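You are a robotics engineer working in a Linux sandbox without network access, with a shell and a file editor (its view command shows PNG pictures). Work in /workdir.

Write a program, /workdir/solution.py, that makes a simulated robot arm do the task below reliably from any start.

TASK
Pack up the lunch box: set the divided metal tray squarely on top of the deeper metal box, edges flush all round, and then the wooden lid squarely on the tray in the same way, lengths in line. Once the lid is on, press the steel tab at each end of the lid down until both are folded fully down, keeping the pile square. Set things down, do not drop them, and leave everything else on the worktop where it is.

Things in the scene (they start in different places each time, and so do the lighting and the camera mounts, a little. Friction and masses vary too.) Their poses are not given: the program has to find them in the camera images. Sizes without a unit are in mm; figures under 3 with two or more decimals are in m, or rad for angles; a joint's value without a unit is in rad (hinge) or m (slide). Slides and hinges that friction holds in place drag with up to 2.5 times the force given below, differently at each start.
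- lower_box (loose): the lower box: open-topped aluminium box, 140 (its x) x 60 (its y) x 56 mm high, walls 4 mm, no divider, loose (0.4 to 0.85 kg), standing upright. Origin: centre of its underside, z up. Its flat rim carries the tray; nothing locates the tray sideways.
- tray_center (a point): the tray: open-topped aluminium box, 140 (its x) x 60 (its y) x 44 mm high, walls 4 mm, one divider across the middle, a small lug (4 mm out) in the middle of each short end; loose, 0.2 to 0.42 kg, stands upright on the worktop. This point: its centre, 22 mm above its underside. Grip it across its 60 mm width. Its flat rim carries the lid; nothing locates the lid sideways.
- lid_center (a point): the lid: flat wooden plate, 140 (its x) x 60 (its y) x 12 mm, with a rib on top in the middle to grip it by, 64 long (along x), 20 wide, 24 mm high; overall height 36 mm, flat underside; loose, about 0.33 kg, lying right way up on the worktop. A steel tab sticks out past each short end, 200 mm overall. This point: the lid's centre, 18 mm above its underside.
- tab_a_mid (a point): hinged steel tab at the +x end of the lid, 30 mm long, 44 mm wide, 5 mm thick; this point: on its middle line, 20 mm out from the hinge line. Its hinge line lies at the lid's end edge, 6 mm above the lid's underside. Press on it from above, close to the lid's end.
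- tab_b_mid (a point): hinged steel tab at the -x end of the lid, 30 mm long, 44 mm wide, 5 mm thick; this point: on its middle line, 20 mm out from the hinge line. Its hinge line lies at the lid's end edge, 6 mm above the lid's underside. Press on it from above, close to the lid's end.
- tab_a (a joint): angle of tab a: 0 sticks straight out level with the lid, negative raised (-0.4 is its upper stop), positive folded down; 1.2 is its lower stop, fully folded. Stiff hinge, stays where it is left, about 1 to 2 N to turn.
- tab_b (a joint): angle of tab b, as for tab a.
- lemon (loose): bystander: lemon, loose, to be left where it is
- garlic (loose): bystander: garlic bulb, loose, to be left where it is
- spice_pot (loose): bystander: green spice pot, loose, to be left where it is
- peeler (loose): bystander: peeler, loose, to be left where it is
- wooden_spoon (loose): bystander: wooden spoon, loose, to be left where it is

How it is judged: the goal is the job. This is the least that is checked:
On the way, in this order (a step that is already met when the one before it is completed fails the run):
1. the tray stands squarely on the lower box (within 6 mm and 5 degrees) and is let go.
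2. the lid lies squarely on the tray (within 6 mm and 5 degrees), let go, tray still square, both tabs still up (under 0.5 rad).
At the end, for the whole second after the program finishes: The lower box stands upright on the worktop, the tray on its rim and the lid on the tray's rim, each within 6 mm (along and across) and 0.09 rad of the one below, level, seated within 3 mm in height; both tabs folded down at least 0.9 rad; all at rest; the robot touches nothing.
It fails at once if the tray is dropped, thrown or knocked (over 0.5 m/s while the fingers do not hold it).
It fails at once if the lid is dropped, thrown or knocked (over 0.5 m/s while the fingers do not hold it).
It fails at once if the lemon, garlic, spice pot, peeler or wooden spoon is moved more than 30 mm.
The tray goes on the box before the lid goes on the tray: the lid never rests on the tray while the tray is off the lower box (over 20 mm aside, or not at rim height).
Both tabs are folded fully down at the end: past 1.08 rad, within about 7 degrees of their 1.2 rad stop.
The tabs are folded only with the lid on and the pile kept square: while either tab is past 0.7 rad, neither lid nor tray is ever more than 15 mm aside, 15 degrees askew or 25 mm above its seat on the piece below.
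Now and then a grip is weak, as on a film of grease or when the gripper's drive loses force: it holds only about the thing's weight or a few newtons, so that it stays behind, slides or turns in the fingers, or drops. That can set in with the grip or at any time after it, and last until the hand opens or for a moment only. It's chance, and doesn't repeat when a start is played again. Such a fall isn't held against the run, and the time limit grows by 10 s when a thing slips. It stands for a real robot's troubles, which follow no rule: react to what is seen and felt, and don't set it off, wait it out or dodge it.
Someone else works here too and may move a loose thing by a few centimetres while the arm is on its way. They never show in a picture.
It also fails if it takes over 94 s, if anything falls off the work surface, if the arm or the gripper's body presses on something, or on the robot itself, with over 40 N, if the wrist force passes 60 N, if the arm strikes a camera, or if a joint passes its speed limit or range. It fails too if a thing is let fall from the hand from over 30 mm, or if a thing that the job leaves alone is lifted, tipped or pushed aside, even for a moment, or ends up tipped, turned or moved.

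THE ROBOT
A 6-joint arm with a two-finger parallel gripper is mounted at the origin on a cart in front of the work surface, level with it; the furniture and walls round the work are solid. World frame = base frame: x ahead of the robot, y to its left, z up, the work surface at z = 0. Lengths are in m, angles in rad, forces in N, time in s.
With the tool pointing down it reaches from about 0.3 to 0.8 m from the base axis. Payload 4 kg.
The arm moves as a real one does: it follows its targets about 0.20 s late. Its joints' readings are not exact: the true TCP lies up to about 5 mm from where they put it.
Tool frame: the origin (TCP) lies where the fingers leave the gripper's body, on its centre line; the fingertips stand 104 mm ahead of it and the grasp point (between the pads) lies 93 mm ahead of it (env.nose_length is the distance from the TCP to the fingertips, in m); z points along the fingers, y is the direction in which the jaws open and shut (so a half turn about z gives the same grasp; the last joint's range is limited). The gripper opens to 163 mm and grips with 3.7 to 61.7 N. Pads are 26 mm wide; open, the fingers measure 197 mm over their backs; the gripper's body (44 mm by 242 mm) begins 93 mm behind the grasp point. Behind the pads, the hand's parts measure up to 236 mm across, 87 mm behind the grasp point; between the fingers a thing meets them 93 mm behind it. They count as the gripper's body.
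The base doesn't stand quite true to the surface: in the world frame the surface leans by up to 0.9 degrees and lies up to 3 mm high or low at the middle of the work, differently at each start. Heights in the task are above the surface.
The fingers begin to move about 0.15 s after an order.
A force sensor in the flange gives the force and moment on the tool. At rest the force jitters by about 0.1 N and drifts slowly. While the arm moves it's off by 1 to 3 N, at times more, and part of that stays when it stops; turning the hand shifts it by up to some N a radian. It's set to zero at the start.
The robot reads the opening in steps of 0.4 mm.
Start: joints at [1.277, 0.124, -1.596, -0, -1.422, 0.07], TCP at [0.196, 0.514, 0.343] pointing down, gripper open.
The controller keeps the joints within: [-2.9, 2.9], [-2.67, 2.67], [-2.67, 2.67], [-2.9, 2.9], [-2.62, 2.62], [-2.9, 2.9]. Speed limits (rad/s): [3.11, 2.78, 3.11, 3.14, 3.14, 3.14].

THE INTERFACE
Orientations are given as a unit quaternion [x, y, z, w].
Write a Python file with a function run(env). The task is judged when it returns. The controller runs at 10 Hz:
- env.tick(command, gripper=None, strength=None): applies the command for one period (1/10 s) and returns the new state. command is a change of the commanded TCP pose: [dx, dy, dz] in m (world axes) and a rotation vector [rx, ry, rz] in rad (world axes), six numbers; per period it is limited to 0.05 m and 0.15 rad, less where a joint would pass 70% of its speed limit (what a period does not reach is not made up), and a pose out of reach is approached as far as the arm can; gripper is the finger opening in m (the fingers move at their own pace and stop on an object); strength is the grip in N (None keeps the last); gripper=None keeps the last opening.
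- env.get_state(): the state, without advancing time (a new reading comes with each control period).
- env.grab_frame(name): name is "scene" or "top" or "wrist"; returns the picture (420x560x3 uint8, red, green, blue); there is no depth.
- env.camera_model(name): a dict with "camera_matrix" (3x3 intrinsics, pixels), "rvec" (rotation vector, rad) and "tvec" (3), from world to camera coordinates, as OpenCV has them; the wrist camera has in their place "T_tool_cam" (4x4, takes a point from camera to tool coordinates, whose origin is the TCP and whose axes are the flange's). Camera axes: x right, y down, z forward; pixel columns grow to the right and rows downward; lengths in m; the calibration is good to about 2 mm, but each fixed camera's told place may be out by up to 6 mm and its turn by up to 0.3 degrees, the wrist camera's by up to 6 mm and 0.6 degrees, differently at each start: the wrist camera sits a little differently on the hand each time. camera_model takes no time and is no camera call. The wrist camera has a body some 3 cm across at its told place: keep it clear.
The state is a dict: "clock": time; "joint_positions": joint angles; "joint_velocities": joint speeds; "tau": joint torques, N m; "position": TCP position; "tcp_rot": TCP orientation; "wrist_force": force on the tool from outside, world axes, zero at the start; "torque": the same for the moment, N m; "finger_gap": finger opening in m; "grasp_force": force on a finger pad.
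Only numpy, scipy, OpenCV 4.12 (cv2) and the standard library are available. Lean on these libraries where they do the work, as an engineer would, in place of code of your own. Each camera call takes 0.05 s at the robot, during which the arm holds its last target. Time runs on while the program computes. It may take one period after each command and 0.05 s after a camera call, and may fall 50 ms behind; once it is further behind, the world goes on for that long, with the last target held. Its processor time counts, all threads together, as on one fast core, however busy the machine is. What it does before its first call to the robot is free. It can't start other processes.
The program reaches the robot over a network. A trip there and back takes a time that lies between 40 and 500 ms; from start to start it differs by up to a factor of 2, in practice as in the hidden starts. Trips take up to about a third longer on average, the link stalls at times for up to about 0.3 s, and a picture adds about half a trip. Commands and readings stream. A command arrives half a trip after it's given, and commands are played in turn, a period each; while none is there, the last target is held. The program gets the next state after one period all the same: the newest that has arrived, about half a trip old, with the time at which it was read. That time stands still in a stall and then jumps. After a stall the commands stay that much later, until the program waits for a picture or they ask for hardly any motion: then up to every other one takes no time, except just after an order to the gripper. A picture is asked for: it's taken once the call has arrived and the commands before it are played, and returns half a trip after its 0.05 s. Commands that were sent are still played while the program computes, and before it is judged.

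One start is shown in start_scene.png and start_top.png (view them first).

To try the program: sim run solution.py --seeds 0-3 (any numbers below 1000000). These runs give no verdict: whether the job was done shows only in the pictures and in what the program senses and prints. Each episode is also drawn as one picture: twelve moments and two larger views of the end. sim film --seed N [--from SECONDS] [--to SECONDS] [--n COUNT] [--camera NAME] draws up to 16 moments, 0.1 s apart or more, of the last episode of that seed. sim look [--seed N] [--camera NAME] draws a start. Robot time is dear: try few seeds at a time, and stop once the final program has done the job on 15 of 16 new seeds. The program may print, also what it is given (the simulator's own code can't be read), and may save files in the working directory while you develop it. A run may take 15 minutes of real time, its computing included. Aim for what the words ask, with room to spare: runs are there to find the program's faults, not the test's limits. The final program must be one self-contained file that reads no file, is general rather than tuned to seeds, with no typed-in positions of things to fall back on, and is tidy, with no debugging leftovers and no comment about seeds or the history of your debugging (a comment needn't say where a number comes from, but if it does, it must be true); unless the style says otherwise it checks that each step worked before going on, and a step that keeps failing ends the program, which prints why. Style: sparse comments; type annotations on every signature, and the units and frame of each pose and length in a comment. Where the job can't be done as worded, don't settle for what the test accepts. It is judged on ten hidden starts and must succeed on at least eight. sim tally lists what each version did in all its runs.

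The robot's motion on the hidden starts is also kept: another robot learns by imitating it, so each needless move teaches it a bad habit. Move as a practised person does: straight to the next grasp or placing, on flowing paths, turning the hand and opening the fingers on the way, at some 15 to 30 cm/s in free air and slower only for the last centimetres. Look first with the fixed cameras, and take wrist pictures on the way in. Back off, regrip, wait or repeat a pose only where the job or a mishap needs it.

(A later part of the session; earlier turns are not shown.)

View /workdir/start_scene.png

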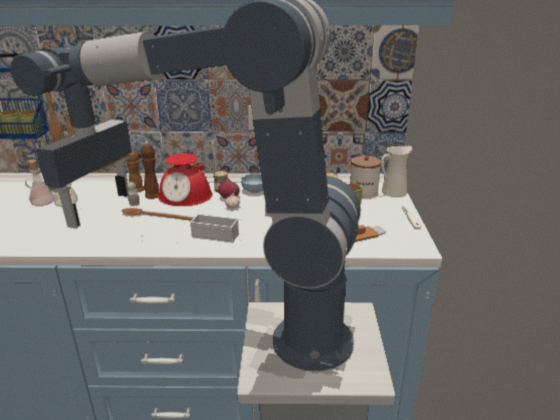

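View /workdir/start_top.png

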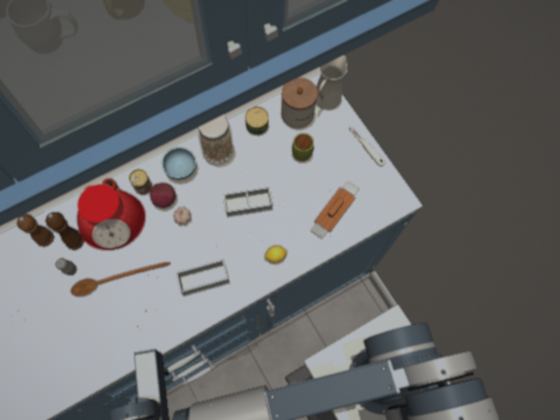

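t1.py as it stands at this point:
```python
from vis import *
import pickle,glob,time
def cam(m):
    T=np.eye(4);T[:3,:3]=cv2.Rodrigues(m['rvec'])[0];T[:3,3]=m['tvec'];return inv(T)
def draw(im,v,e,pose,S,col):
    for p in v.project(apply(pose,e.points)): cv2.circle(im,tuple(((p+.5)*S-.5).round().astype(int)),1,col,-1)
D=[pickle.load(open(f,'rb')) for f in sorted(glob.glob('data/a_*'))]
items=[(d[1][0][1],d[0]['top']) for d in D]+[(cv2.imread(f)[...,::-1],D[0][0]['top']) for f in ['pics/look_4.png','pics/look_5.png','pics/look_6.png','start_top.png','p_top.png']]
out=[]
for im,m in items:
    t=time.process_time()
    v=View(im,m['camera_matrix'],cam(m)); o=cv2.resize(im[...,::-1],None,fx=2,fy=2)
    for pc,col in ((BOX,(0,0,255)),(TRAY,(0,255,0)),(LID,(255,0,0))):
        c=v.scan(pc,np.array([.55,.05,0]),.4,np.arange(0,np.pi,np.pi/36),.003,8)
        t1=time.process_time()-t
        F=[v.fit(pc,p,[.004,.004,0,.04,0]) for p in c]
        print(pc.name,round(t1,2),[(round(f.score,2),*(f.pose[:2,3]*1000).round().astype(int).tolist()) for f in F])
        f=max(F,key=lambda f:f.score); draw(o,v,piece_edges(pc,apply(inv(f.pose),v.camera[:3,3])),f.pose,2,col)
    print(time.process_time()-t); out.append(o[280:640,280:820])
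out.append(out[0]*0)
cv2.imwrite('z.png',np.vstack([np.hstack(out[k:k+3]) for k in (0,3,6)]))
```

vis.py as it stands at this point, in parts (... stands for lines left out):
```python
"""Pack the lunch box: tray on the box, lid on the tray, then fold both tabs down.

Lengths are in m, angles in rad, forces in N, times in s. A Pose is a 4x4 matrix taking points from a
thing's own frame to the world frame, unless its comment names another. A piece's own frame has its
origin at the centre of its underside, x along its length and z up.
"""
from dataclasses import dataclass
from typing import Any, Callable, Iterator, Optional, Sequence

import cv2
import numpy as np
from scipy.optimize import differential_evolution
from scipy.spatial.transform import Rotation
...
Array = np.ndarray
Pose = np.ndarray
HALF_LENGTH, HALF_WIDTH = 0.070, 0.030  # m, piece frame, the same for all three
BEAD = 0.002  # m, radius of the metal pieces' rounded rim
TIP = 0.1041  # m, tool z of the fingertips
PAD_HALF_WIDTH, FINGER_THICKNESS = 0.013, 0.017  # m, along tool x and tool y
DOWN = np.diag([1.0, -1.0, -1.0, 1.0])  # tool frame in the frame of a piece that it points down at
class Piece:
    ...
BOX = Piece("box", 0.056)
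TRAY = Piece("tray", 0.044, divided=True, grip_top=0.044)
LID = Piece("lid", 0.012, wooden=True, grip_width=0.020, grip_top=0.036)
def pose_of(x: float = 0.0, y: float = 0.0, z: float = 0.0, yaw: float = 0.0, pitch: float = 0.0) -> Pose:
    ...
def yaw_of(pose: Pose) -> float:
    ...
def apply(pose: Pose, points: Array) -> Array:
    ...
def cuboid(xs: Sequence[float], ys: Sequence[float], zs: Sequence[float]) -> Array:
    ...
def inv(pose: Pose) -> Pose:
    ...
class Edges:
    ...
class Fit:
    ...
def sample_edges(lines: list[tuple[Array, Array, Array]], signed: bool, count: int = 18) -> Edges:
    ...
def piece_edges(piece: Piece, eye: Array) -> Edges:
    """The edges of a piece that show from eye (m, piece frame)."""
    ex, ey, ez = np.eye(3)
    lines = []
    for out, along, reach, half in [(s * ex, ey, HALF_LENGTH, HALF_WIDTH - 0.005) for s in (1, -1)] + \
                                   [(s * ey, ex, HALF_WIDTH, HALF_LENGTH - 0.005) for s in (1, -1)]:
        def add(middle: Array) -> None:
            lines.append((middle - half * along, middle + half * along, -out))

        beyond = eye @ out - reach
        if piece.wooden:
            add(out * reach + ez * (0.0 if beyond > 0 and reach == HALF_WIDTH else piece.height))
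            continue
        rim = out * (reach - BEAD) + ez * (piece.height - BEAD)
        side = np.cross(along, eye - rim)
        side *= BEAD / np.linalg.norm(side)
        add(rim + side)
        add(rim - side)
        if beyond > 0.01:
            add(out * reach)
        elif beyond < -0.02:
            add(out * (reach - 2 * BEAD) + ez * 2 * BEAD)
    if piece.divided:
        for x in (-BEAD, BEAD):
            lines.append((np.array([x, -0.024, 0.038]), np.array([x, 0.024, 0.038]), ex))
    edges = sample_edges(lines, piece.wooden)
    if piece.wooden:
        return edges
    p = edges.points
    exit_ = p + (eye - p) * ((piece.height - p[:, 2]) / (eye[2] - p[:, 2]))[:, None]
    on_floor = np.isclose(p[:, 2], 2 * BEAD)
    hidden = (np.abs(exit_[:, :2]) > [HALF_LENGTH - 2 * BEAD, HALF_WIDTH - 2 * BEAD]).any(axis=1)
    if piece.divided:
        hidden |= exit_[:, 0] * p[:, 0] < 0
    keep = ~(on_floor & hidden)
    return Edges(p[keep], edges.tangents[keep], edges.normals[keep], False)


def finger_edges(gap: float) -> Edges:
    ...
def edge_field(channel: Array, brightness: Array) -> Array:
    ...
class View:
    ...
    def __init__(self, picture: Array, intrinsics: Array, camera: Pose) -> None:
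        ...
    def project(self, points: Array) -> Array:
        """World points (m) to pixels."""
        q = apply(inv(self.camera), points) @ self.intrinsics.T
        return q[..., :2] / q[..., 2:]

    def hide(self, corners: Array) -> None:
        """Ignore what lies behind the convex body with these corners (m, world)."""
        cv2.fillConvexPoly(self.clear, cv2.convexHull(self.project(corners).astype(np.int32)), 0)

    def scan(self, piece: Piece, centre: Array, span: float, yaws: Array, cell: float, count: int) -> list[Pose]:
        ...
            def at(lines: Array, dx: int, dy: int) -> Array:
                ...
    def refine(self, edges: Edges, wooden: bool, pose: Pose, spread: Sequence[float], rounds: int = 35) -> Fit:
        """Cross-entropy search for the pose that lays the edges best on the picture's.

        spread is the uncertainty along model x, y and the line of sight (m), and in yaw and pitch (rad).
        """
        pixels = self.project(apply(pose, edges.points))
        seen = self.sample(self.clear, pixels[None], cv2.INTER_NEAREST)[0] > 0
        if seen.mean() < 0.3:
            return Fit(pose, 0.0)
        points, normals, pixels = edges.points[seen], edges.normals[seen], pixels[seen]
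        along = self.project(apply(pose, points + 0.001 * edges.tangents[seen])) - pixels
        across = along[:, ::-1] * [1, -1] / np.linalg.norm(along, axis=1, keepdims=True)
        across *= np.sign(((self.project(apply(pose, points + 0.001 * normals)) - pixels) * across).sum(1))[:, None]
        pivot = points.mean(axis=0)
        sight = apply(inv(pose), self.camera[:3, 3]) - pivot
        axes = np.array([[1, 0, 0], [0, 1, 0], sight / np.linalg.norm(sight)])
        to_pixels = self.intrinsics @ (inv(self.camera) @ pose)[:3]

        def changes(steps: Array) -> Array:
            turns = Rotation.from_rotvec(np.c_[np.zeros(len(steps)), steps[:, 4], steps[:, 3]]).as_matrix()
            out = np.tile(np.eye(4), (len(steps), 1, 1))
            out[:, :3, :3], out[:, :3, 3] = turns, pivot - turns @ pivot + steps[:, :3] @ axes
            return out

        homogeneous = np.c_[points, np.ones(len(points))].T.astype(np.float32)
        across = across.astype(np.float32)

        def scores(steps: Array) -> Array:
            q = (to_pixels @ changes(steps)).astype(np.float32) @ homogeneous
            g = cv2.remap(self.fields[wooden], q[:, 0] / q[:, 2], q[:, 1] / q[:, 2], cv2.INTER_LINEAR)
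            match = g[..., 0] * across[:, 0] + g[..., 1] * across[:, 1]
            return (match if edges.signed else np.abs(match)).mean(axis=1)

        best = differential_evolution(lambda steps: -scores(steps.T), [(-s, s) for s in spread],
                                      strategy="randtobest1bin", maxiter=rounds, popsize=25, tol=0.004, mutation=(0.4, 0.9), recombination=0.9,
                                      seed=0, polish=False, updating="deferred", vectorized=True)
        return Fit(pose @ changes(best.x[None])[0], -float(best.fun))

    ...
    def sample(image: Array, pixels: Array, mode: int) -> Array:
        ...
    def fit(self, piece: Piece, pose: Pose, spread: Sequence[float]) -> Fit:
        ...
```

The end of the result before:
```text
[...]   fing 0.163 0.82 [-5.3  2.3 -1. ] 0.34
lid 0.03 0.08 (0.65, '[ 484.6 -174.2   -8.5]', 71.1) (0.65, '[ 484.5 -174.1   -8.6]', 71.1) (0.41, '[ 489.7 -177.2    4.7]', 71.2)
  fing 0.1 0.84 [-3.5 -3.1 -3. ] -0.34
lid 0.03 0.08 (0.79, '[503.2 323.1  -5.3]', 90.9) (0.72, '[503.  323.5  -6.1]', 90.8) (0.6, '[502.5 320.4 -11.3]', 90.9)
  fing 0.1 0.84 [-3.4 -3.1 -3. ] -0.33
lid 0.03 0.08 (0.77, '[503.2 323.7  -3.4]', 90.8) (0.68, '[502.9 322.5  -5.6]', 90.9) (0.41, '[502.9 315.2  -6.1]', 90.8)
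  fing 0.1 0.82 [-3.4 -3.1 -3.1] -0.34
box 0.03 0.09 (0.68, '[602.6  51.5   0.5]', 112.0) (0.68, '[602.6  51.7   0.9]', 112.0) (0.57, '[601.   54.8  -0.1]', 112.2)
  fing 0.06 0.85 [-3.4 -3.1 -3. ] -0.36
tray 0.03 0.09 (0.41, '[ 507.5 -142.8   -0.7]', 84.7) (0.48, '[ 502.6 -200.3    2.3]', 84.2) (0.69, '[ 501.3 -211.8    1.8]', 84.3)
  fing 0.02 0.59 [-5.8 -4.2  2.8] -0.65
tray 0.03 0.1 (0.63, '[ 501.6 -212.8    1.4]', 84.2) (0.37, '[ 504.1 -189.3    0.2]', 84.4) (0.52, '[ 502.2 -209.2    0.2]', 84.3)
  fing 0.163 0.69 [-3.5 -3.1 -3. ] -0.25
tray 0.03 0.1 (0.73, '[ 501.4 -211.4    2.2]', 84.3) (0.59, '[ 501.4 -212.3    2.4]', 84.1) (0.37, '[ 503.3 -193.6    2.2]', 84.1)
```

```bash
cd /workdir; cat > solution.py <<'E'
"""Pack the lunch box: tray on the box, lid on the tray, then fold both tabs down.

Lengths are in m, angles in rad, forces in N, times in s. A Pose is a 4x4 matrix that takes points from
a thing's own frame to the world frame, unless its comment names another. A piece's own frame has its
origin at the centre of its underside, x along its length and z up.
"""
from dataclasses import dataclass
from itertools import product
from typing import Any, Callable, Optional, Sequence

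import cv2
import numpy as np
from scipy.optimize import differential_evolution
from scipy.spatial.transform import Rotation

cv2.setNumThreads(1)

Array = np.ndarray
Pose = np.ndarray

HALF_LENGTH, HALF_WIDTH = 0.070, 0.030  # m, along piece x and y, the same for all three
WALL = 0.004  # m, thickness of the metal pieces' walls, floor and rounded rim
DIVIDER_TOP = 0.038  # m, tray z
LID_ROUNDING = 0.0007  # m, how far inside its nominal outline the wood shows
HINGE_HEIGHT, TAB_HALF_THICKNESS = 0.006, 0.0025  # m, along lid z
TAB_STOP, TAB_FOLDED = 1.2, 1.14  # rad

TIP = 0.1041  # m, tool z of the fingertips
PAD_HALF_WIDTH, FINGER_THICKNESS = 0.012, 0.017  # m, along tool x and y, as they show in pictures
LOOK_GAP, FULL_GAP = 0.100, 0.163  # m, openings along tool y
GRIP, PINCH = 30.0, 12.0  # N
DOWN = np.diag([1.0, -1.0, -1.0, 1.0])  # the tool's turn in the frame of a piece it points down at

PERIOD = 0.1  # s
FAST, MODERATE, SLOW = 0.32, 0.16, 0.05  # m/s, peak speeds
TURN_RATE, ACCELERATION = 1.3, 0.9  # rad/s and m/s^2, peaks
LOOK_HEIGHT = 0.035  # m, world z clearance of the fingertips or the held piece when looking
LOOK_ASIDE = 0.065  # m, along base piece y, so that the held piece does not hide its base
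SQUARE, SQUARE_YAW = 0.0035, 0.05  # m along piece x or y, and rad: what counts as flush
MIN_SCORE = 0.5
ATTEMPTS = 5


@dataclass(frozen=True)
class Piece:
    name: str
    height: float  # m, piece z of the rim, or of the top of the lid's plate
    top: float  # m, piece z of its highest part
    wooden: bool = False
    divided: bool = False
    grip_width: float = 0.060  # m, along piece y
    grip_height: float = 0.016  # m, piece z of the fingertips in a grasp


BOX = Piece("box", 0.056, 0.056)
TRAY = Piece("tray", 0.044, 0.044, divided=True, grip_height=0.014)
LID = Piece("lid", 0.012, 0.036, wooden=True, grip_width=0.020)


class Mishap(Exception):
    """A step went wrong and may be tried again."""


class GiveUp(Exception):
    """The job cannot be finished."""


# ---------------------------------------------------------------- geometry

def pose_of(x: float = 0.0, y: float = 0.0, z: float = 0.0, yaw: float = 0.0) -> Pose:
    """A shift (m) and a turn about z (rad) in the parent frame."""
    c, s = np.cos(yaw), np.sin(yaw)
    return np.array([[c, -s, 0, x], [s, c, 0, y], [0, 0, 1, z], [0, 0, 0, 1.0]])


def rigid(turn: Rotation, shift: Array) -> Pose:
    """shift in m, in the parent frame."""
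    pose = np.eye(4)
    pose[:3, :3], pose[:3, 3] = turn.as_matrix(), shift
    return pose


def inv(pose: Pose) -> Pose:
    return np.linalg.inv(pose)


def apply(pose: Pose, points: Array) -> Array:
    return points @ pose[:3, :3].T + pose[:3, 3]


def yaw_of(pose: Pose) -> float:
    return float(np.arctan2(pose[1, 0], pose[0, 0]))


def tilt_of(pose: Pose) -> float:
    return float(np.arccos(min(1.0, abs(pose[2, 2]))))


def levelled(pose: Pose) -> Pose:
    return pose_of(*pose[:3, 3], yaw_of(pose))


def raised(pose: Pose, rise: float) -> Pose:
    """rise in m along world z."""
    return pose_of(z=rise) @ pose


def at_height(pose: Pose, z: float) -> Pose:
    """z in m, world."""
    return raised(pose, z - pose[2, 3])


def facing(pose: Pose) -> Pose:
    """Of a piece's two like poses (world), the one that the last joint can comfortably follow."""
    preferred = np.arctan2(pose[1, 3], pose[0, 3]) + np.radians(70)
    return pose if np.cos(yaw_of(pose) - preferred) >= 0 else pose @ pose_of(yaw=np.pi)


def cuboid(xs: Sequence[float], ys: Sequence[float], zs: Sequence[float]) -> Array:
    return np.array(list(product(xs, ys, zs)))


def offset(pose: Pose, seat: Pose) -> tuple[Array, float]:
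    """How far a piece is from its seat (both world): m in the seat's frame, and rad askew."""
    relative = inv(seat) @ pose
    return relative[:3, 3], float(np.arcsin(abs(relative[1, 0])))


def is_square(pose: Pose, seat: Pose) -> bool:
    shift, skew = offset(pose, seat)
    return np.abs(shift[:2]).max() < SQUARE and abs(shift[2]) < 0.008 and skew < SQUARE_YAW and tilt_of(pose) < 0.08


def tab_angle(out: float, below: float) -> float:
    """Angle (rad) of a tab under a fingertip that is out beyond and below its hinge line (m, lid frame)."""
    return float(np.arctan2(below, out) + np.arcsin(min(1.0, TAB_HALF_THICKNESS / np.hypot(out, below))))


# ---------------------------------------------------------------- vision

@dataclass
class Edges:
    """Points on a model's visible edges (m, its own frame), with unit vectors along and across them."""
    points: Array
    tangents: Array
    normals: Array
    wooden: bool  # sought in the colour of wood instead of in brightness
    signed: bool  # the picture must rise along the normals


@dataclass
class Fit:
    pose: Pose  # in the frame that the view's camera pose is given in
    score: float  # up to 1


def sample_lines(lines: list[tuple[Array, Array, Array]], count: int) -> tuple[Array, Array, Array]:
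    """Points, tangents and normals along lines, each given as two ends (m, model frame) and a normal."""
    starts, ends, normals = (np.repeat(part, count, axis=0) for part in zip(*lines))
    runs = ends - starts
    shares = np.tile(np.linspace(0, 1, count), len(lines))[:, None]
    return starts + shares * runs, runs / np.linalg.norm(runs, axis=1, keepdims=True), normals


def piece_edges(piece: Piece, eye: Array) -> Edges:
    """The edges of a piece that show from eye (m, piece frame)."""
    ex, ey, ez = np.eye(3)
    lines = []
    for sign, (axis, along, reach, half) in product((1, -1), ((ex, ey, HALF_LENGTH, HALF_WIDTH),
                                                              (ey, ex, HALF_WIDTH, HALF_LENGTH))):
        out = sign * axis
        beyond = eye @ out - reach
        if piece.wooden:
            side_shows = beyond > 0 and axis is ey
            middles = [out * (reach - LID_ROUNDING) + ez * (0.001 if side_shows else piece.height - 0.001)]
        else:
            rim = out * (reach - WALL / 2) + ez * (piece.height - WALL / 2)
            side = np.cross(along, eye - rim)
            side *= WALL / 2 / np.linalg.norm(side)
            middles = [rim + side, rim - side]
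            if beyond > 0.015:
                middles.append(out * reach)
            elif beyond < -0.02:
                middles.append(out * (reach - WALL) + ez * WALL)
        lines += [(m - (half - 0.005) * along, m + (half - 0.005) * along, -out) for m in middles]
    if piece.divided:
        feet = [(np.sign(eye[0]) * WALL / 2, WALL)] if abs(eye[0]) > 0.02 else []
        for x, z in [(-WALL / 2, DIVIDER_TOP), (WALL / 2, DIVIDER_TOP)] + feet:
            lines.append((np.array([x, -0.024, z]), np.array([x, 0.024, z]), ex))
    points, tangents, normals = sample_lines(lines, 16)
    at_rim = points + (eye - points) * ((piece.height - points[:, 2]) / (eye[2] - points[:, 2]))[:, None]
    walled = (np.abs(at_rim[:, :2]) > [HALF_LENGTH - WALL, HALF_WIDTH - WALL]).any(axis=1)
    if piece.divided:
        walled |= at_rim[:, 0] * points[:, 0] < 0
    shows = ~(np.isclose(points[:, 2], WALL) & walled)
    return Edges(points[shows], tangents[shows], normals[shows], piece.wooden, piece.wooden)


def finger_edges(gap: float) -> Edges:
    """Outline of the pads' tips in the tool frame, at an opening of gap (m)."""
    w, (ex, ey, _) = PAD_HALF_WIDTH, np.eye(3)
    lines = []
    for s in (1, -1):
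        y = s * gap / 2
        lines += [(np.array([w, y + s * 0.001, TIP]), np.array([w, y + s * 0.008, TIP]), ex),
                  (np.array([w - 0.001, y, TIP]), np.array([w - 0.005, y, TIP]), -s * ey),
                  (np.array([0.001 - w, y, TIP]), np.array([0.005 - w, y, TIP]), -s * ey),
                  (np.array([-w, y, TIP - 0.002]), np.array([-w, y, TIP - 0.020]), -s * ey)]
    return Edges(*sample_lines(lines, 6), wooden=False, signed=True)


def piece_corners(piece: Piece) -> Array:
    """Corners (m, piece frame) of a block round the piece's body, lugs included."""
    return cuboid((-0.075, 0.075), (-0.032, 0.032), (0.0, piece.height))


def edge_field(channel: Array, brightness: Array) -> Array:
    """The channel's gradient, scaled to about 1 on every clear edge, in light or in shade."""
    gx = cv2.Sobel(channel, cv2.CV_32F, 1, 0, scale=1 / 8)
    gy = cv2.Sobel(channel, cv2.CV_32F, 0, 1, scale=1 / 8)
    peak = cv2.dilate(cv2.magnitude(gx, gy), np.ones((5, 5), np.uint8)) + 0.006 * brightness + 0.8
    return cv2.merge([gx / peak, gy / peak])


class View:
    """One picture, and the pose of the camera that took it."""

    def __init__(self, picture: Array, intrinsics: Array, camera: Pose) -> None:
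        self.intrinsics, self.camera = intrinsics, camera
        red, green, blue = cv2.split(cv2.GaussianBlur(picture.astype(np.float32), (0, 0), 0.8))
        self.brightness = red + green + blue
        neutral = float(np.median((red[::8, ::8] + 1) / (blue[::8, ::8] + 1)))
        self.woodiness = np.maximum(red - 1.1 * neutral * blue, 0)
        self.fields = {False: edge_field(self.brightness, self.brightness),
                       True: edge_field(self.woodiness, self.brightness)}
        self.clear = np.ones(red.shape, np.uint8)

    def project(self, points: Array) -> Array:
        """World points (m) to pixels."""
        q = apply(inv(self.camera), points) @ self.intrinsics.T
        return (q[:, :2] / q[:, 2:]).astype(np.float32)

    def hide(self, corners: Array) -> None:
        """Ignore what lies behind the convex body with these corners (m, world)."""
        cv2.fillConvexPoly(self.clear, cv2.convexHull(self.project(corners).astype(np.int32)), 0)

    def scan(self, piece: Piece, centre: Array, span: float, yaws: Array, cell: float, count: int,
             apart: float) -> list[Pose]:
        """Best matches (world) of a level piece's top outline within span (m) of centre (m, world).

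        The search grid is cell (m) wide, and the matches lie at least apart (m) from each other.
        """
        inset = LID_ROUNDING if piece.wooden else WALL / 2
        a, b, n = round((HALF_LENGTH - inset) / cell), round((HALF_WIDTH - inset) / cell), round(span / cell)
        nx, ny = n + a + 2, n + b + 2
        grid = np.array([[cell, 0, -nx * cell], [0, cell, -ny * cell], [0, 0, piece.height - inset], [0, 0, 1]])
        channel, sign = (self.woodiness, -1) if piece.wooden else (self.brightness, 1)

        def shifted(lines: Array, dx: int, dy: int) -> Array:
            return cv2.dilate(lines, None)[ny + dy - n:ny + dy + n + 1, nx + dx - n:nx + dx + n + 1]

        found = []
        for yaw in yaws:
            frame = pose_of(*centre, yaw)
            warp, size = self.intrinsics @ inv(self.camera)[:3] @ frame @ grid, (2 * nx + 1, 2 * ny + 1)
            flat = cv2.warpPerspective(channel, warp, size, flags=cv2.WARP_INVERSE_MAP | cv2.INTER_LINEAR,
                                       borderMode=cv2.BORDER_REPLICATE)
            clear = cv2.warpPerspective(self.clear, warp, size, flags=cv2.WARP_INVERSE_MAP | cv2.INTER_NEAREST)
            gx, gy = (g * clear for g in cv2.split(edge_field(flat, 2 * flat)))
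            if not piece.wooden:
                gx, gy = np.abs(gx) - np.abs(gy), np.abs(gy) - np.abs(gx)
            ends, sides = cv2.blur(gx, (1, 2 * b - 1)), cv2.blur(gy, (2 * a - 1, 1))
            score = cv2.blur(shifted(ends, -a, 0) + shifted(sign * ends, a, 0)
                             + 1.5 * (shifted(sides, 0, -b) + shifted(sign * sides, 0, b)), (3, 3))
            for _ in range(count):
                _, best, _, (i, j) = cv2.minMaxLoc(score)
                found.append((best, frame @ pose_of((i - n) * cell, (j - n) * cell)))
                cv2.circle(score, (i, j), round(apart / cell), -9.0, -1)
        poses: list[Pose] = []
        for _, pose in sorted(found, key=lambda f: -f[0]):
            if len(poses) < count and all(np.linalg.norm(pose[:2, 3] - p[:2, 3]) > apart for p in poses):
                poses.append(pose)
        return poses

    def align(self, edges: Edges, pose: Pose, spread: Array, rounds: int) -> Fit:
        """The pose near the given one that lays the edges best on the picture's.

        spread bounds the search along model x, y and the line of sight (m), then about model x, y, z (rad).
        """
        pixels = self.project(apply(pose, edges.points))
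        seen = cv2.remap(self.clear, pixels[None], None, cv2.INTER_NEAREST)[0] > 0
        if seen.mean() < 0.3:
            return Fit(pose, 0.0)
        points, pixels = edges.points[seen], pixels[seen]
        along, inward = (self.project(apply(pose, points + 0.001 * d[seen])) - pixels
                         for d in (edges.tangents, edges.normals))
        across = along[:, ::-1] * np.float32([1, -1]) / np.linalg.norm(along, axis=1, keepdims=True)
        across *= np.sign((inward * across).sum(axis=1))[:, None]
        pivot = points.mean(axis=0)
        sight = apply(inv(pose), self.camera[:3, 3]) - pivot
        axes = np.array([[1, 0, 0], [0, 1, 0], sight / np.linalg.norm(sight)])
        to_pixels = self.intrinsics @ (inv(self.camera) @ pose)[:3]
        homogeneous = np.c_[points, np.ones(len(points))].T.astype(np.float32)

        def changes(steps: Array) -> Array:
            turns = Rotation.from_rotvec(steps[:, 3:]).as_matrix()
            out = np.tile(np.eye(4), (len(steps), 1, 1))
            out[:, :3, :3], out[:, :3, 3] = turns, pivot - turns @ pivot + steps[:, :3] @ axes
            return out

        def cost(steps: Array) -> Array:
            q = (to_pixels @ changes(steps.T)).astype(np.float32) @ homogeneous
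            g = cv2.remap(self.fields[edges.wooden], q[:, 0] / q[:, 2], q[:, 1] / q[:, 2], cv2.INTER_LINEAR)
            match = g[..., 0] * across[:, 0] + g[..., 1] * across[:, 1]
            return -(match if edges.signed else np.abs(match)).mean(axis=1)

        best = differential_evolution(cost, [(-s, s) for s in spread], strategy="randtobest1bin", maxiter=rounds,
                                      popsize=25, tol=0.002, mutation=(0.4, 0.9), recombination=0.9, seed=0,
                                      x0=np.zeros(6), polish=False, updating="deferred", vectorized=True)
        return Fit(pose @ changes(best.x[None])[0], -float(best.fun))

    def fit(self, piece: Piece, guesses: Sequence[Pose], spread: Sequence[float]) -> Fit:
        """The best fit of a piece near any of the guesses (world); spread as in align."""
        def near(pose: Pose, share: float) -> Fit:
            edges = piece_edges(piece, apply(inv(pose), self.camera[:3, 3]))
            return self.align(edges, pose, share * np.array(spread), 25)

        return near(max((near(guess, 1.0) for guess in guesses), key=lambda f: f.score).pose, 0.4)

    def locate(self, piece: Piece, guess: Pose, span: float, swing: float) -> Fit:
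        """A level piece within span (m) and swing (rad) of guess (world)."""
        yaws = yaw_of(guess) + np.linspace(-swing, swing, 2 * round(swing / 0.05) + 1)
        guesses = self.scan(piece, guess[:3, 3], span, yaws, 0.0015, 3, 0.006)
        return self.fit(piece, guesses, (0.005, 0.004, 0.012, 0, 0, 0.04))

    def shading_match(self, piece: Piece, guess: Pose) -> Fit:
        """Match a far-off metal piece near guess (world) by its dark walls and bright level faces."""
        zoom, slack, fits = 4, 8, []
        x, y = HALF_LENGTH - WALL, HALF_WIDTH - WALL
        hollows = [(-x, -WALL / 2), (WALL / 2, x)] if piece.divided else [(-x, x)]
        for turn in np.linspace(-0.1, 0.1, 5):
            pose = guess @ pose_of(yaw=turn)
            outline = self.project(apply(pose, piece_corners(piece)))
            corner, far = outline.min(axis=0).astype(int) - 3, outline.max(axis=0).astype(int) + 4
            if (corner < slack).any() or (far + slack > self.brightness.shape[::-1]).any():
                continue

            def face(xs: Sequence[float], half: float, zs: Sequence[float]) -> Array:
                pixels = self.project(apply(pose, cuboid(xs, (-half, half), zs)))
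                hull = cv2.convexHull(np.round((pixels - corner + 0.5) * zoom - 0.5).astype(np.int32))
                return cv2.fillConvexPoly(np.zeros((far - corner)[::-1] * zoom, np.uint8), hull, 1) > 0

            length = (-HALF_LENGTH, HALF_LENGTH)
            dark = face(length, HALF_WIDTH, (0, piece.height)) & ~face(length, HALF_WIDTH, (piece.height,))
            for xs in hollows:
                dark |= face(xs, y, (piece.height,)) & ~face(xs, y, (WALL,))
            template = cv2.resize(np.float32(~dark), None, fx=1 / zoom, fy=1 / zoom, interpolation=cv2.INTER_AREA)
            patch = self.brightness[corner[1] - slack:far[1] + slack, corner[0] - slack:far[0] + slack]
            match = cv2.matchTemplate(patch, cv2.GaussianBlur(template, (0, 0), 1.1), cv2.TM_CCOEFF_NORMED)
            _, score, _, peak = cv2.minMaxLoc(match)
            origin, *steps = self.project(pose[:3, 3] + [[0, 0, 0], [0.01, 0, 0], [0, 0.01, 0]])
            shift = 0.01 * np.linalg.solve((steps - origin).T, np.array(peak) - slack)
            fits.append(Fit(pose_of(*shift) @ pose, score))
        return max(fits, key=lambda f: f.score, default=Fit(guess, 0.0))

    def survey(self) -> dict[Piece, Fit]:
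        """The three pieces, wherever they stand on the worktop within the arm's reach."""
        ahead, yaws = np.array([0.55, 0.0, 0.0]), np.arange(0, np.pi, np.pi / 30)  # m, world; rad
        lid = self.fit(LID, self.scan(LID, ahead, 0.42, yaws, 0.004, 3, 0.05), (0.008, 0.008, 0, 0, 0, 0.08))
        spots = self.scan(TRAY, ahead, 0.42, yaws, 0.004, 7, 0.05)
        boxes, trays = ([self.shading_match(piece, spot) for spot in spots] for piece in (BOX, TRAY))
        pairs = [(b, t) for b, t in product(boxes, trays) if np.linalg.norm(b.pose[:2, 3] - t.pose[:2, 3]) > 0.055]
        box, tray = max(pairs, key=lambda pair: pair[0].score + pair[1].score)
        return {BOX: box, TRAY: tray, LID: lid}


# ---------------------------------------------------------------- motion

class Arm:
    """Smooth moves, gripper orders and pictures."""

    def __init__(self, env: Any) -> None:
        self.env = env
        self.state = env.get_state()
        self.command = self.tool  # the commanded tool pose, world
        self.held: Optional[Piece] = None
        model = env.camera_model("wrist")
        self.intrinsics = model["camera_matrix"]
        self.mount = model["T_tool_cam"]  # the wrist camera's pose in the tool frame
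        self.calibrated = False

    @property
    def tool(self) -> Pose:
        return rigid(Rotation.from_quat(self.state["tcp_rot"]), self.state["position"])

    @property
    def gap(self) -> float:
        return float(self.state["finger_gap"])

    @property
    def push(self) -> float:
        """Force on the tool along world z (N)."""
        return float(self.state["wrist_force"][2])

    def step(self, target: Pose, gap: Optional[float] = None, strength: Optional[float] = None) -> None:
        """One period towards the tool pose target (world); gap in m, strength in N."""
        turn = Rotation.from_matrix(target[:3, :3] @ self.command[:3, :3].T).as_rotvec()
        self.state = self.env.tick(np.r_[target[:3, 3] - self.command[:3, 3], turn], gap, strength)
        self.command = target
        if self.held and self.gap < self.held.grip_width - 0.005:
            raise Mishap(f"the {self.held.name} slipped out of the fingers")

    def wait(self, done: Callable[[], bool], limit: float) -> bool:
        """Hold the pose until done, for at most limit (s)."""
        for _ in range(round(limit / PERIOD)):
            if done():
                return True
            self.step(self.command)
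        return done()

    def settle(self, within: float) -> None:
        """Wait until the tool is within this distance (m) of its target."""
        def arrived() -> bool:
            error = inv(self.command) @ self.tool
            return np.linalg.norm(error[:3, 3]) < within and abs(yaw_of(error)) < 10 * within

        self.wait(arrived, 1.0)

    def move(self, legs: Sequence[tuple[Pose, float]], gap: Optional[float] = None,
             strength: Optional[float] = None, max_push: float = 15.0) -> None:
        """Flow through tool poses (world), each with its peak speed (m/s); the legs overlap to round the corners.

        Backs off if the tool is pushed up by more than max_push (N).
        """
        origin = previous = self.command
        plan, end, last = [], 0.0, 0.0
        for pose, speed in legs:
            shift = pose[:3, 3] - previous[:3, 3]
            turn = Rotation.from_matrix(pose[:3, :3] @ previous[:3, :3].T).as_rotvec()
            length = np.linalg.norm(shift)
            duration = max(1.5 * length / speed, np.sqrt(6 * length / ACCELERATION),
                           1.5 * np.linalg.norm(turn) / TURN_RATE, PERIOD)
            start = end - 0.55 * min(last, duration)
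            plan.append((start, duration, shift, turn))
            previous, end, last = pose, start + duration, duration
        idle = self.push
        for time in np.linspace(0, end, int(np.ceil(end / PERIOD)) + 1)[1:]:
            position, rotation = origin[:3, 3], Rotation.from_matrix(origin[:3, :3])
            for start, duration, shift, turn in plan:
                u = np.clip((time - start) / duration, 0, 1)
                share = u * u * (3 - 2 * u)
                position, rotation = position + share * shift, Rotation.from_rotvec(share * turn) * rotation
            self.step(rigid(rotation, position), gap, strength)
            gap = strength = None
            if self.push - idle > max_push:
                self.step(at_height(self.command, max(self.tool[2, 3], self.command[2, 3]) + 0.008))
                raise Mishap("the hand met something on its way")

    def touch_down(self, target: Pose, legs: Sequence[tuple[Pose, float]]) -> None:
        """Follow the legs, then lower the held piece until it is borne; target (world) is where that is expected."""
        self.move([*legs, (raised(target, 0.003), MODERATE)])
        self.step(raised(self.command, -0.001))
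        idle = []
        while self.command[2, 3] > target[2, 3] - 0.010:
            self.step(raised(self.command, -0.0008))
            if len(idle) < 2:
                idle.append(self.push)
            if self.push - min(idle) > 3.5:
                self.step(at_height(self.command, self.tool[2, 3]))
                return
        raise Mishap("found nothing to set the piece on")

    def grasp(self, piece: Piece) -> None:
        self.step(self.command, 0.0, GRIP)
        self.wait(lambda: self.state["grasp_force"] > 0.5 * GRIP or self.gap < piece.grip_width - 0.005, 1.0)
        if abs(self.gap - piece.grip_width) > 0.004:
            raise Mishap(f"the fingers closed to {1000 * self.gap:.0f} mm on the {piece.name}")
        if self.state["grasp_force"] < 0.3 * GRIP:
            raise Mishap(f"the grip on the {piece.name} is weak")
        self.held = piece

    def release(self, gap: float) -> None:
        """Open towards gap (m), until the fingers are clear of what they held."""
        self.held = None
        clear = min(self.gap + 0.012, gap - 0.002)
        self.step(self.command, gap, GRIP)
        if not self.wait(lambda: self.gap > clear, 2.0):
            raise GiveUp("the fingers do not open")

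    def top_view(self) -> View:
        model = self.env.camera_model("top")
        camera = inv(rigid(Rotation.from_rotvec(model["rvec"]), model["tvec"]))
        return View(self.env.grab_frame("top"), model["camera_matrix"], camera)

    def wrist_view(self) -> tuple[View, Pose]:
        """A wrist picture with the hand masked out, and the tool pose (world) it was taken at."""
        picture = self.env.grab_frame("wrist")
        self.state = self.env.get_state()
        tool = self.tool
        view = View(picture, self.intrinsics, tool @ self.mount)
        if not self.calibrated and abs(self.gap - LOOK_GAP) < 0.002:
            self.calibrate(view, tool)
        for side in (1, -1):
            ys = side * (self.gap / 2 - 0.001), side * (self.gap / 2 + FINGER_THICKNESS + 0.002)
            view.hide(apply(tool, cuboid((-0.014, 0.015), ys, (0.0, TIP + 0.001))))
        view.hide(apply(tool, cuboid((-0.02, 0.015), (-0.12, 0.12), (0.0, 0.014))))
        return view, tool

    def calibrate(self, view: View, tool: Pose) -> None:
        """Correct the wrist camera's mount by where the fingertips show; tool is the tool pose (world)."""
        edges, spread = finger_edges(self.gap), np.array([0.011, 0.010, 0.010, 0, 0, 0.02])
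        fit = view.align(edges, view.align(edges, tool, spread, 40).pose, 0.3 * spread, 25)
        if fit.score > 0.65:
            self.mount = inv(fit.pose) @ tool @ self.mount
            view.camera, self.calibrated = tool @ self.mount, True


# ---------------------------------------------------------------- the job

def tool_over(pose: Pose, tip_height: float) -> Pose:
    """Tool pose (world) pointing down at a piece at pose (world), the fingertips at tip_height (m, piece z)."""
    return levelled(pose) @ pose_of(z=tip_height + TIP) @ DOWN


class Job:
    def __init__(self, env: Any) -> None:
        self.arm = Arm(env)
        self.where: dict[Piece, Pose] = {}  # where each piece was last seen, world
        self.skyline = BOX.top  # m, world z of the top of the pile so far

    def run(self) -> None:
        self.persist("find the pieces", lambda _: self.survey((BOX, TRAY, LID)))
        self.persist("set the tray on the box", lambda again: self.stack(TRAY, BOX, again))
        self.persist("set the lid on the tray", lambda again: self.stack(LID, TRAY, again))
        self.persist("fold the tabs", lambda _: self.fold_tabs())

    def persist(self, what: str, action: Callable[[bool], None]) -> None:
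        for attempt in range(ATTEMPTS):
            try:
                return action(attempt > 0)
            except Mishap as mishap:
                print(f"{self.arm.state['clock']:.1f} s, trying to {what}: {mishap}")
                self.recover()
        raise GiveUp(f"could not {what} in {ATTEMPTS} tries")

    def recover(self) -> None:
        raise NotImplementedError

    def survey(self, pieces: Sequence[Piece]) -> None:
        fits = self.arm.top_view().survey()
        for piece in pieces:
            if fits[piece].score < 0.4:
                raise Mishap(f"the top camera does not show the {piece.name}")
            self.where[piece] = facing(fits[piece].pose)

    def seat_on(self, base: Piece) -> Pose:
        return raised(self.where[base], base.height)

    def travel(self, target: Pose, clearance: float, gap: Optional[float] = None) -> None:
        """Arc to the tool pose target (world), with the tool above clearance (m, world z) on the way."""
        here = self.arm.command
        if here[2, 3] > clearance and target[2, 3] > clearance:
            self.arm.move([(target, FAST)], gap)
            return
        level = max(clearance, target[2, 3])
        legs = [(at_height(here, level), FAST)] if here[2, 3] < level else []
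        legs.append((at_height(target, level), FAST))
        self.arm.move(legs + ([(target, FAST)] if target[2, 3] < level else []), gap)

    def look_at(self, piece: Piece) -> None:
        """Bring the open hand over a piece and measure its pose."""
        self.travel(tool_over(self.where[piece], piece.top + LOOK_HEIGHT), self.skyline + TIP + 0.015, LOOK_GAP)
        self.arm.settle(0.004)
        fit = self.arm.wrist_view()[0].locate(piece, self.where[piece], 0.06, 0.4)
        if fit.score < MIN_SCORE:
            raise Mishap(f"the {piece.name} is not where it was last seen")
        self.where[piece] = facing(fit.pose)

    def pick(self, piece: Piece) -> None:
        arm, grasp = self.arm, tool_over(self.where[piece], piece.grip_height)
        legs = [(grasp, MODERATE)]
        if np.linalg.norm(grasp[:2, 3] - arm.command[:2, 3]) > 0.010:
            legs.insert(0, (tool_over(self.where[piece], piece.top + 0.015), MODERATE))
        arm.move(legs, piece.grip_width + 0.034)
        arm.settle(0.008)
        arm.grasp(piece)

    def in_hand(self, view: View, piece: Piece, guess: Pose) -> Pose:
        """Pose (world) of the held piece, which may have slid or turned since it was at guess (world)."""
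        fit = view.fit(piece, [guess], (0.006, 0.003, 0.006, 0, 0, 0.02))
        return fit.pose

    def stack(self, piece: Piece, base: Piece, again: bool) -> None:
        arm = self.arm
        self.look_at(piece)
        self.pick(piece)
        grip = inv(tool_over(np.eye(4), piece.grip_height))  # the piece's pose in the tool frame
        beside = self.seat_on(base) @ pose_of(y=LOOK_ASIDE, z=LOOK_HEIGHT) @ inv(grip)
        self.travel(beside, beside[2, 3])
        arm.settle(0.0025)
        view, tool = arm.wrist_view()
        held = self.in_hand(view, piece, tool @ grip)
        grip = inv(tool) @ held
        view.hide(apply(held, piece_corners(piece)))
        fit = view.locate(base, self.where[base], 0.05, 0.3)
        if fit.score < MIN_SCORE:
            raise Mishap(f"the {base.name} is not where it was last seen")
        self.where[base] = fit.pose
        target = self.seat_on(base) @ inv(grip)
        arm.touch_down(target, [(raised(target, 0.022), MODERATE)])
        arm.release(FULL_GAP if piece.wooden else LOOK_GAP)
        view, tool = arm.wrist_view()
        fit = view.fit(piece, [levelled(tool @ grip)], (0.006, 0.005, 0.008, 0, 0, 0.05))
        self.where[piece] = fit.pose
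        if fit.score < MIN_SCORE or not is_square(fit.pose, self.seat_on(base)):
            raise Mishap(f"the {piece.name} is not square on the {base.name}")
        self.skyline = fit.pose[2, 3] + piece.top

    def fold_tabs(self) -> None:
        """Straddle the lid lengthwise and press both tabs at once, so that their sideways pushes cancel."""
        arm, across = self.arm, pose_of(yaw=-np.pi / 2)
        above = tool_over(self.where[LID] @ across, LID.top + 0.008)
        arm.move([(at_height(arm.command, above[2, 3]), MODERATE), (above, MODERATE)], FULL_GAP)
        arm.settle(0.0025)
        fit = arm.wrist_view()[0].fit(LID, [self.where[LID]], (0.008, 0.008, 0.008, 0, 0, 0.05))
        lid = self.where[LID] = fit.pose
        pressed = tool_over(lid @ across, HINGE_HEIGHT - 0.020)
        arm.move([(tool_over(lid @ across, 0.018), MODERATE), (pressed, SLOW)], max_push=32.0)
        arm.settle(0.002)
        arm.step(arm.command, 2 * HALF_LENGTH, PINCH)
        arm.wait(lambda: False, 0.8)
        below = lid[2, 3] + HINGE_HEIGHT - (arm.tool[2, 3] - TIP)
        print("tab", arm.gap, below, tab_angle(arm.gap / 2 - HALF_LENGTH, below))
        arm.step(arm.command, FULL_GAP, GRIP)
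        arm.move([(raised(pressed, 0.085), MODERATE)])
        arm.settle(0.003)
        fit = arm.wrist_view()[0].fit(LID, [lid], (0.008, 0.008, 0.008, 0, 0, 0.05))


def run(env: Any) -> None:
    try:
        Job(env).run()
    except GiveUp as reason:
        print(f"Stopped: {reason}.")
    else:
        print("The lunch box is packed.")
E
cat > harness.py <<'E'

# ---- development harness
import pickle as _pk, time as _tm, traceback as _tb
_run=run; _LOG=dict(ticks=[],frames=[],fits=[]); INSPECT=False
class _Env:
    def __init__(s,e): s.e=e; s.nose_length=e.nose_length
    def get_state(s): return s.e.get_state()
    def camera_model(s,n): return s.e.camera_model(n)
    def tick(s,c,g=None,f=None):
        st=s.e.tick(c,g,f); _LOG['ticks'].append((np.array(c),g,f,st)); return st
    def grab_frame(s,n):
        im=s.e.grab_frame(n); _LOG['frames'].append((n,im,s.e.get_state(),s.e.camera_model(n))); return im
def _f(p): return '(%.1f %.1f %.1f) yaw %.1f tilt %.1f'%(*(p[:3,3]*1000),np.degrees(yaw_of(p)),np.degrees(tilt_of(p)))
_fit=View.fit
def _fit2(s,pc,g,sp):
    r=_fit(s,pc,g,sp); st=_LOG['frames'][-1][2]
    _LOG['fits'].append((len(_LOG['frames'])-1,pc.name,r.pose,r.score,s.camera.copy(),s.intrinsics))
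    print('  %.1f #%d %s %.2f %s  d %s'%(st['clock'],len(_LOG['frames'])-1,pc.name,r.score,_f(r.pose),((inv(g[0])@r.pose)[:3,3]*1000).round(1) if len(g)==1 else '')); return r
View.fit=_fit2
_cal=Arm.calibrate
def _cal2(s,v,t):
    m=s.mount; _cal(s,v,t); print('  calib',s.calibrated,((apply(m@inv(s.mount),np.array([0,0,TIP]))-[0,0,TIP])*1000).round(1))
Arm.calibrate=_cal2
_td=Arm.touch_down
def _td2(s,t,l):
    _td(s,t,l); print('  touch %.1f mm vs expected'%((s.command[2,3]-t[2,3])*1000))
Arm.touch_down=_td2
_ji=Job.__init__
def _ji2(s,e): _ji(s,e); _LOG['job']=s
Job.__init__=_ji2
def run(env):
    try: _run(_Env(env))
    except Exception: print(_tb.format_exc())
    j=_LOG.pop('job'); a=j.arm; print('  end',a.state['clock'])
    key='%.5f'%env.camera_model('top')['tvec'][0]
    if INSPECT and j.skyline>.12:
        for sg in (1,):
            lid=j.where[LID]; a.move([(raised(a.command,.05),FAST)])
            cam=lid@rigid(Rotation.from_euler('x',np.radians(42)),[0,0,-.02])@pose_of(z=.27,yaw=-np.pi/2)@DOWN@pose_of(yaw=np.pi/2)
            R=Rotation.from_rotvec(lid[:3,0]*np.radians(35)); t=rigid(R,lid[:3,3])@pose_of(*-lid[:3,3])@tool_over(lid@pose_of(yaw=-np.pi/2),.10)
            a.move([(raised(t,.0),FAST)]); a.wait(lambda:False,.6); v,_=a.wrist_view(); _LOG['inspect']=(v.camera,v.intrinsics,lid)
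    print('  key',key); _pk.dump(_LOG,open(f'data/r_{key}.pkl','wb'))
E
cat > t1.py <<'E'
from solution import *
import pickle,glob,time,sys
def cam(m): return inv(rigid(Rotation.from_rotvec(m['rvec']),m['tvec']))
D=[pickle.load(open(f,'rb')) for f in sorted(glob.glob('data/a_*'))]
items=[cv2.imread(f)[...,::-1] for f in sorted(glob.glob('tops/*'))]
m=D[0][0]['top'];out=[]
for im in items:
    t=time.process_time()
    v=View(im,m['camera_matrix'],cam(m)); o=im[...,::-1].copy(); F=v.survey(); t=time.process_time()-t
    sw=v.shading_match(BOX,F[TRAY].pose).score+v.shading_match(TRAY,F[BOX].pose).score
    print(len(out),[round(f.score,2) for f in F.values()],'margin %.2f'%(F[BOX].score+F[TRAY].score-sw),round(t,2))
    for pc,col in ((BOX,(0,0,255)),(TRAY,(0,255,0)),(LID,(255,0,0))):
        for p in v.project(apply(F[pc].pose,cuboid((-.07,.07),(-.03,.03),(pc.height,)))): cv2.circle(o,tuple(p.round().astype(int)),2,col,-1)
    out.append(o[150:320,140:410])
while len(out)%7: out.append(out[0]*0)
cv2.imwrite('z.png',np.vstack([np.hstack(out[k:k+7]) for k in range(0,len(out),7)]))
E
mkdir -p tops; for s in $(seq 10 51); do f=$(sim look --seed $s --camera top | awk '{print $2}'); mv $f tops/$s.png; done; OMP_NUM_THREADS=1 python3 t1.py
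```

View /workdir/z.png

```text
0 [0.94, 0.96, 0.65] margin 0.11 0.19
1 [0.69, 0.7, 0.74] margin 0.01 0.18
2 [0.97, 0.97, 0.68] margin 0.08 0.19
3 [0.96, 0.95, 0.76] margin 0.08 0.19
4 [0.93, 0.9, 0.71] margin 0.12 0.19
5 [0.94, 0.96, 0.77] margin 0.11 0.19
6 [0.97, 0.97, 0.76] margin 0.11 0.19
7 [0.93, 0.94, 0.72] margin 0.08 0.19
8 [0.93, 0.94, 0.67] margin 0.10 0.18
9 [0.95, 0.96, 0.63] margin 0.08 0.18
10 [0.47, 0.63, 0.65] margin 0.02 0.19
11 [0.91, 0.88, 0.63] margin 0.07 0.18
12 [0.97, 0.96, 0.67] margin 0.10 0.19
13 [0.65, 0.69, 0.62] margin 0.00 0.18
14 [0.96, 0.96, 0.79] margin 0.03 0.19
15 [0.61, 0.52, 0.66] margin 0.02 0.19
16 [0.99, 0.98, 0.67] margin 0.09 0.19
17 [0.92, 0.92, 0.64] margin 0.03 0.19
18 [0.9, 0.94, 0.78] margin 0.12 0.2
19 [0.97, 0.96, 0.67] margin 0.04 0.19
20 [0.81, 0.73, 0.66] margin 0.05 0.19
21 [0.93, 0.93, 0.67] margin 0.06 0.19
22 [0.98, 0.97, 0.73] margin 0.10 0.19
23 [0.91, 0.87, 0.81] margin 0.09 0.19
24 [0.93, 0.95, 0.74] margin 0.11 0.19
25 [0.97, 0.94, 0.7] margin 0.11 0.19
26 [0.97, 0.97, 0.7] margin 0.05 0.19
27 [0.94, 0.94, 0.7] margin 0.02 0.19
28 [0.95, 0.98, 0.76] margin 0.07 0.19
29 [0.99, 0.95, 0.75] margin 0.04 0.19
30 [0.94, 0.88, 0.69] margin 0.02 0.23
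31 [0.97, 0.89, 0.64] margin 0.12 0.19
32 [0.88, 0.92, 0.69] margin 0.03 0.2
33 [0.99, 0.97, 0.77] margin 0.08 0.19
34 [0.71, 0.63, 0.75] margin 0.00 0.19
35 [0.66, 0.56, 0.75] margin 0.04 0.19
36 [0.96, 0.97, 0.74] margin 0.08 0.19
37 [0.98, 0.97, 0.79] margin 0.13 0.19
38 [0.85, 0.91, 0.71] margin 0.07 0.19
39 [0.98, 0.95, 0.68] margin 0.06 0.19
40 [0.85, 0.89, 0.69] margin 0.13 0.19
41 [0.97, 0.98, 0.74] margin 0.12 0.19
```

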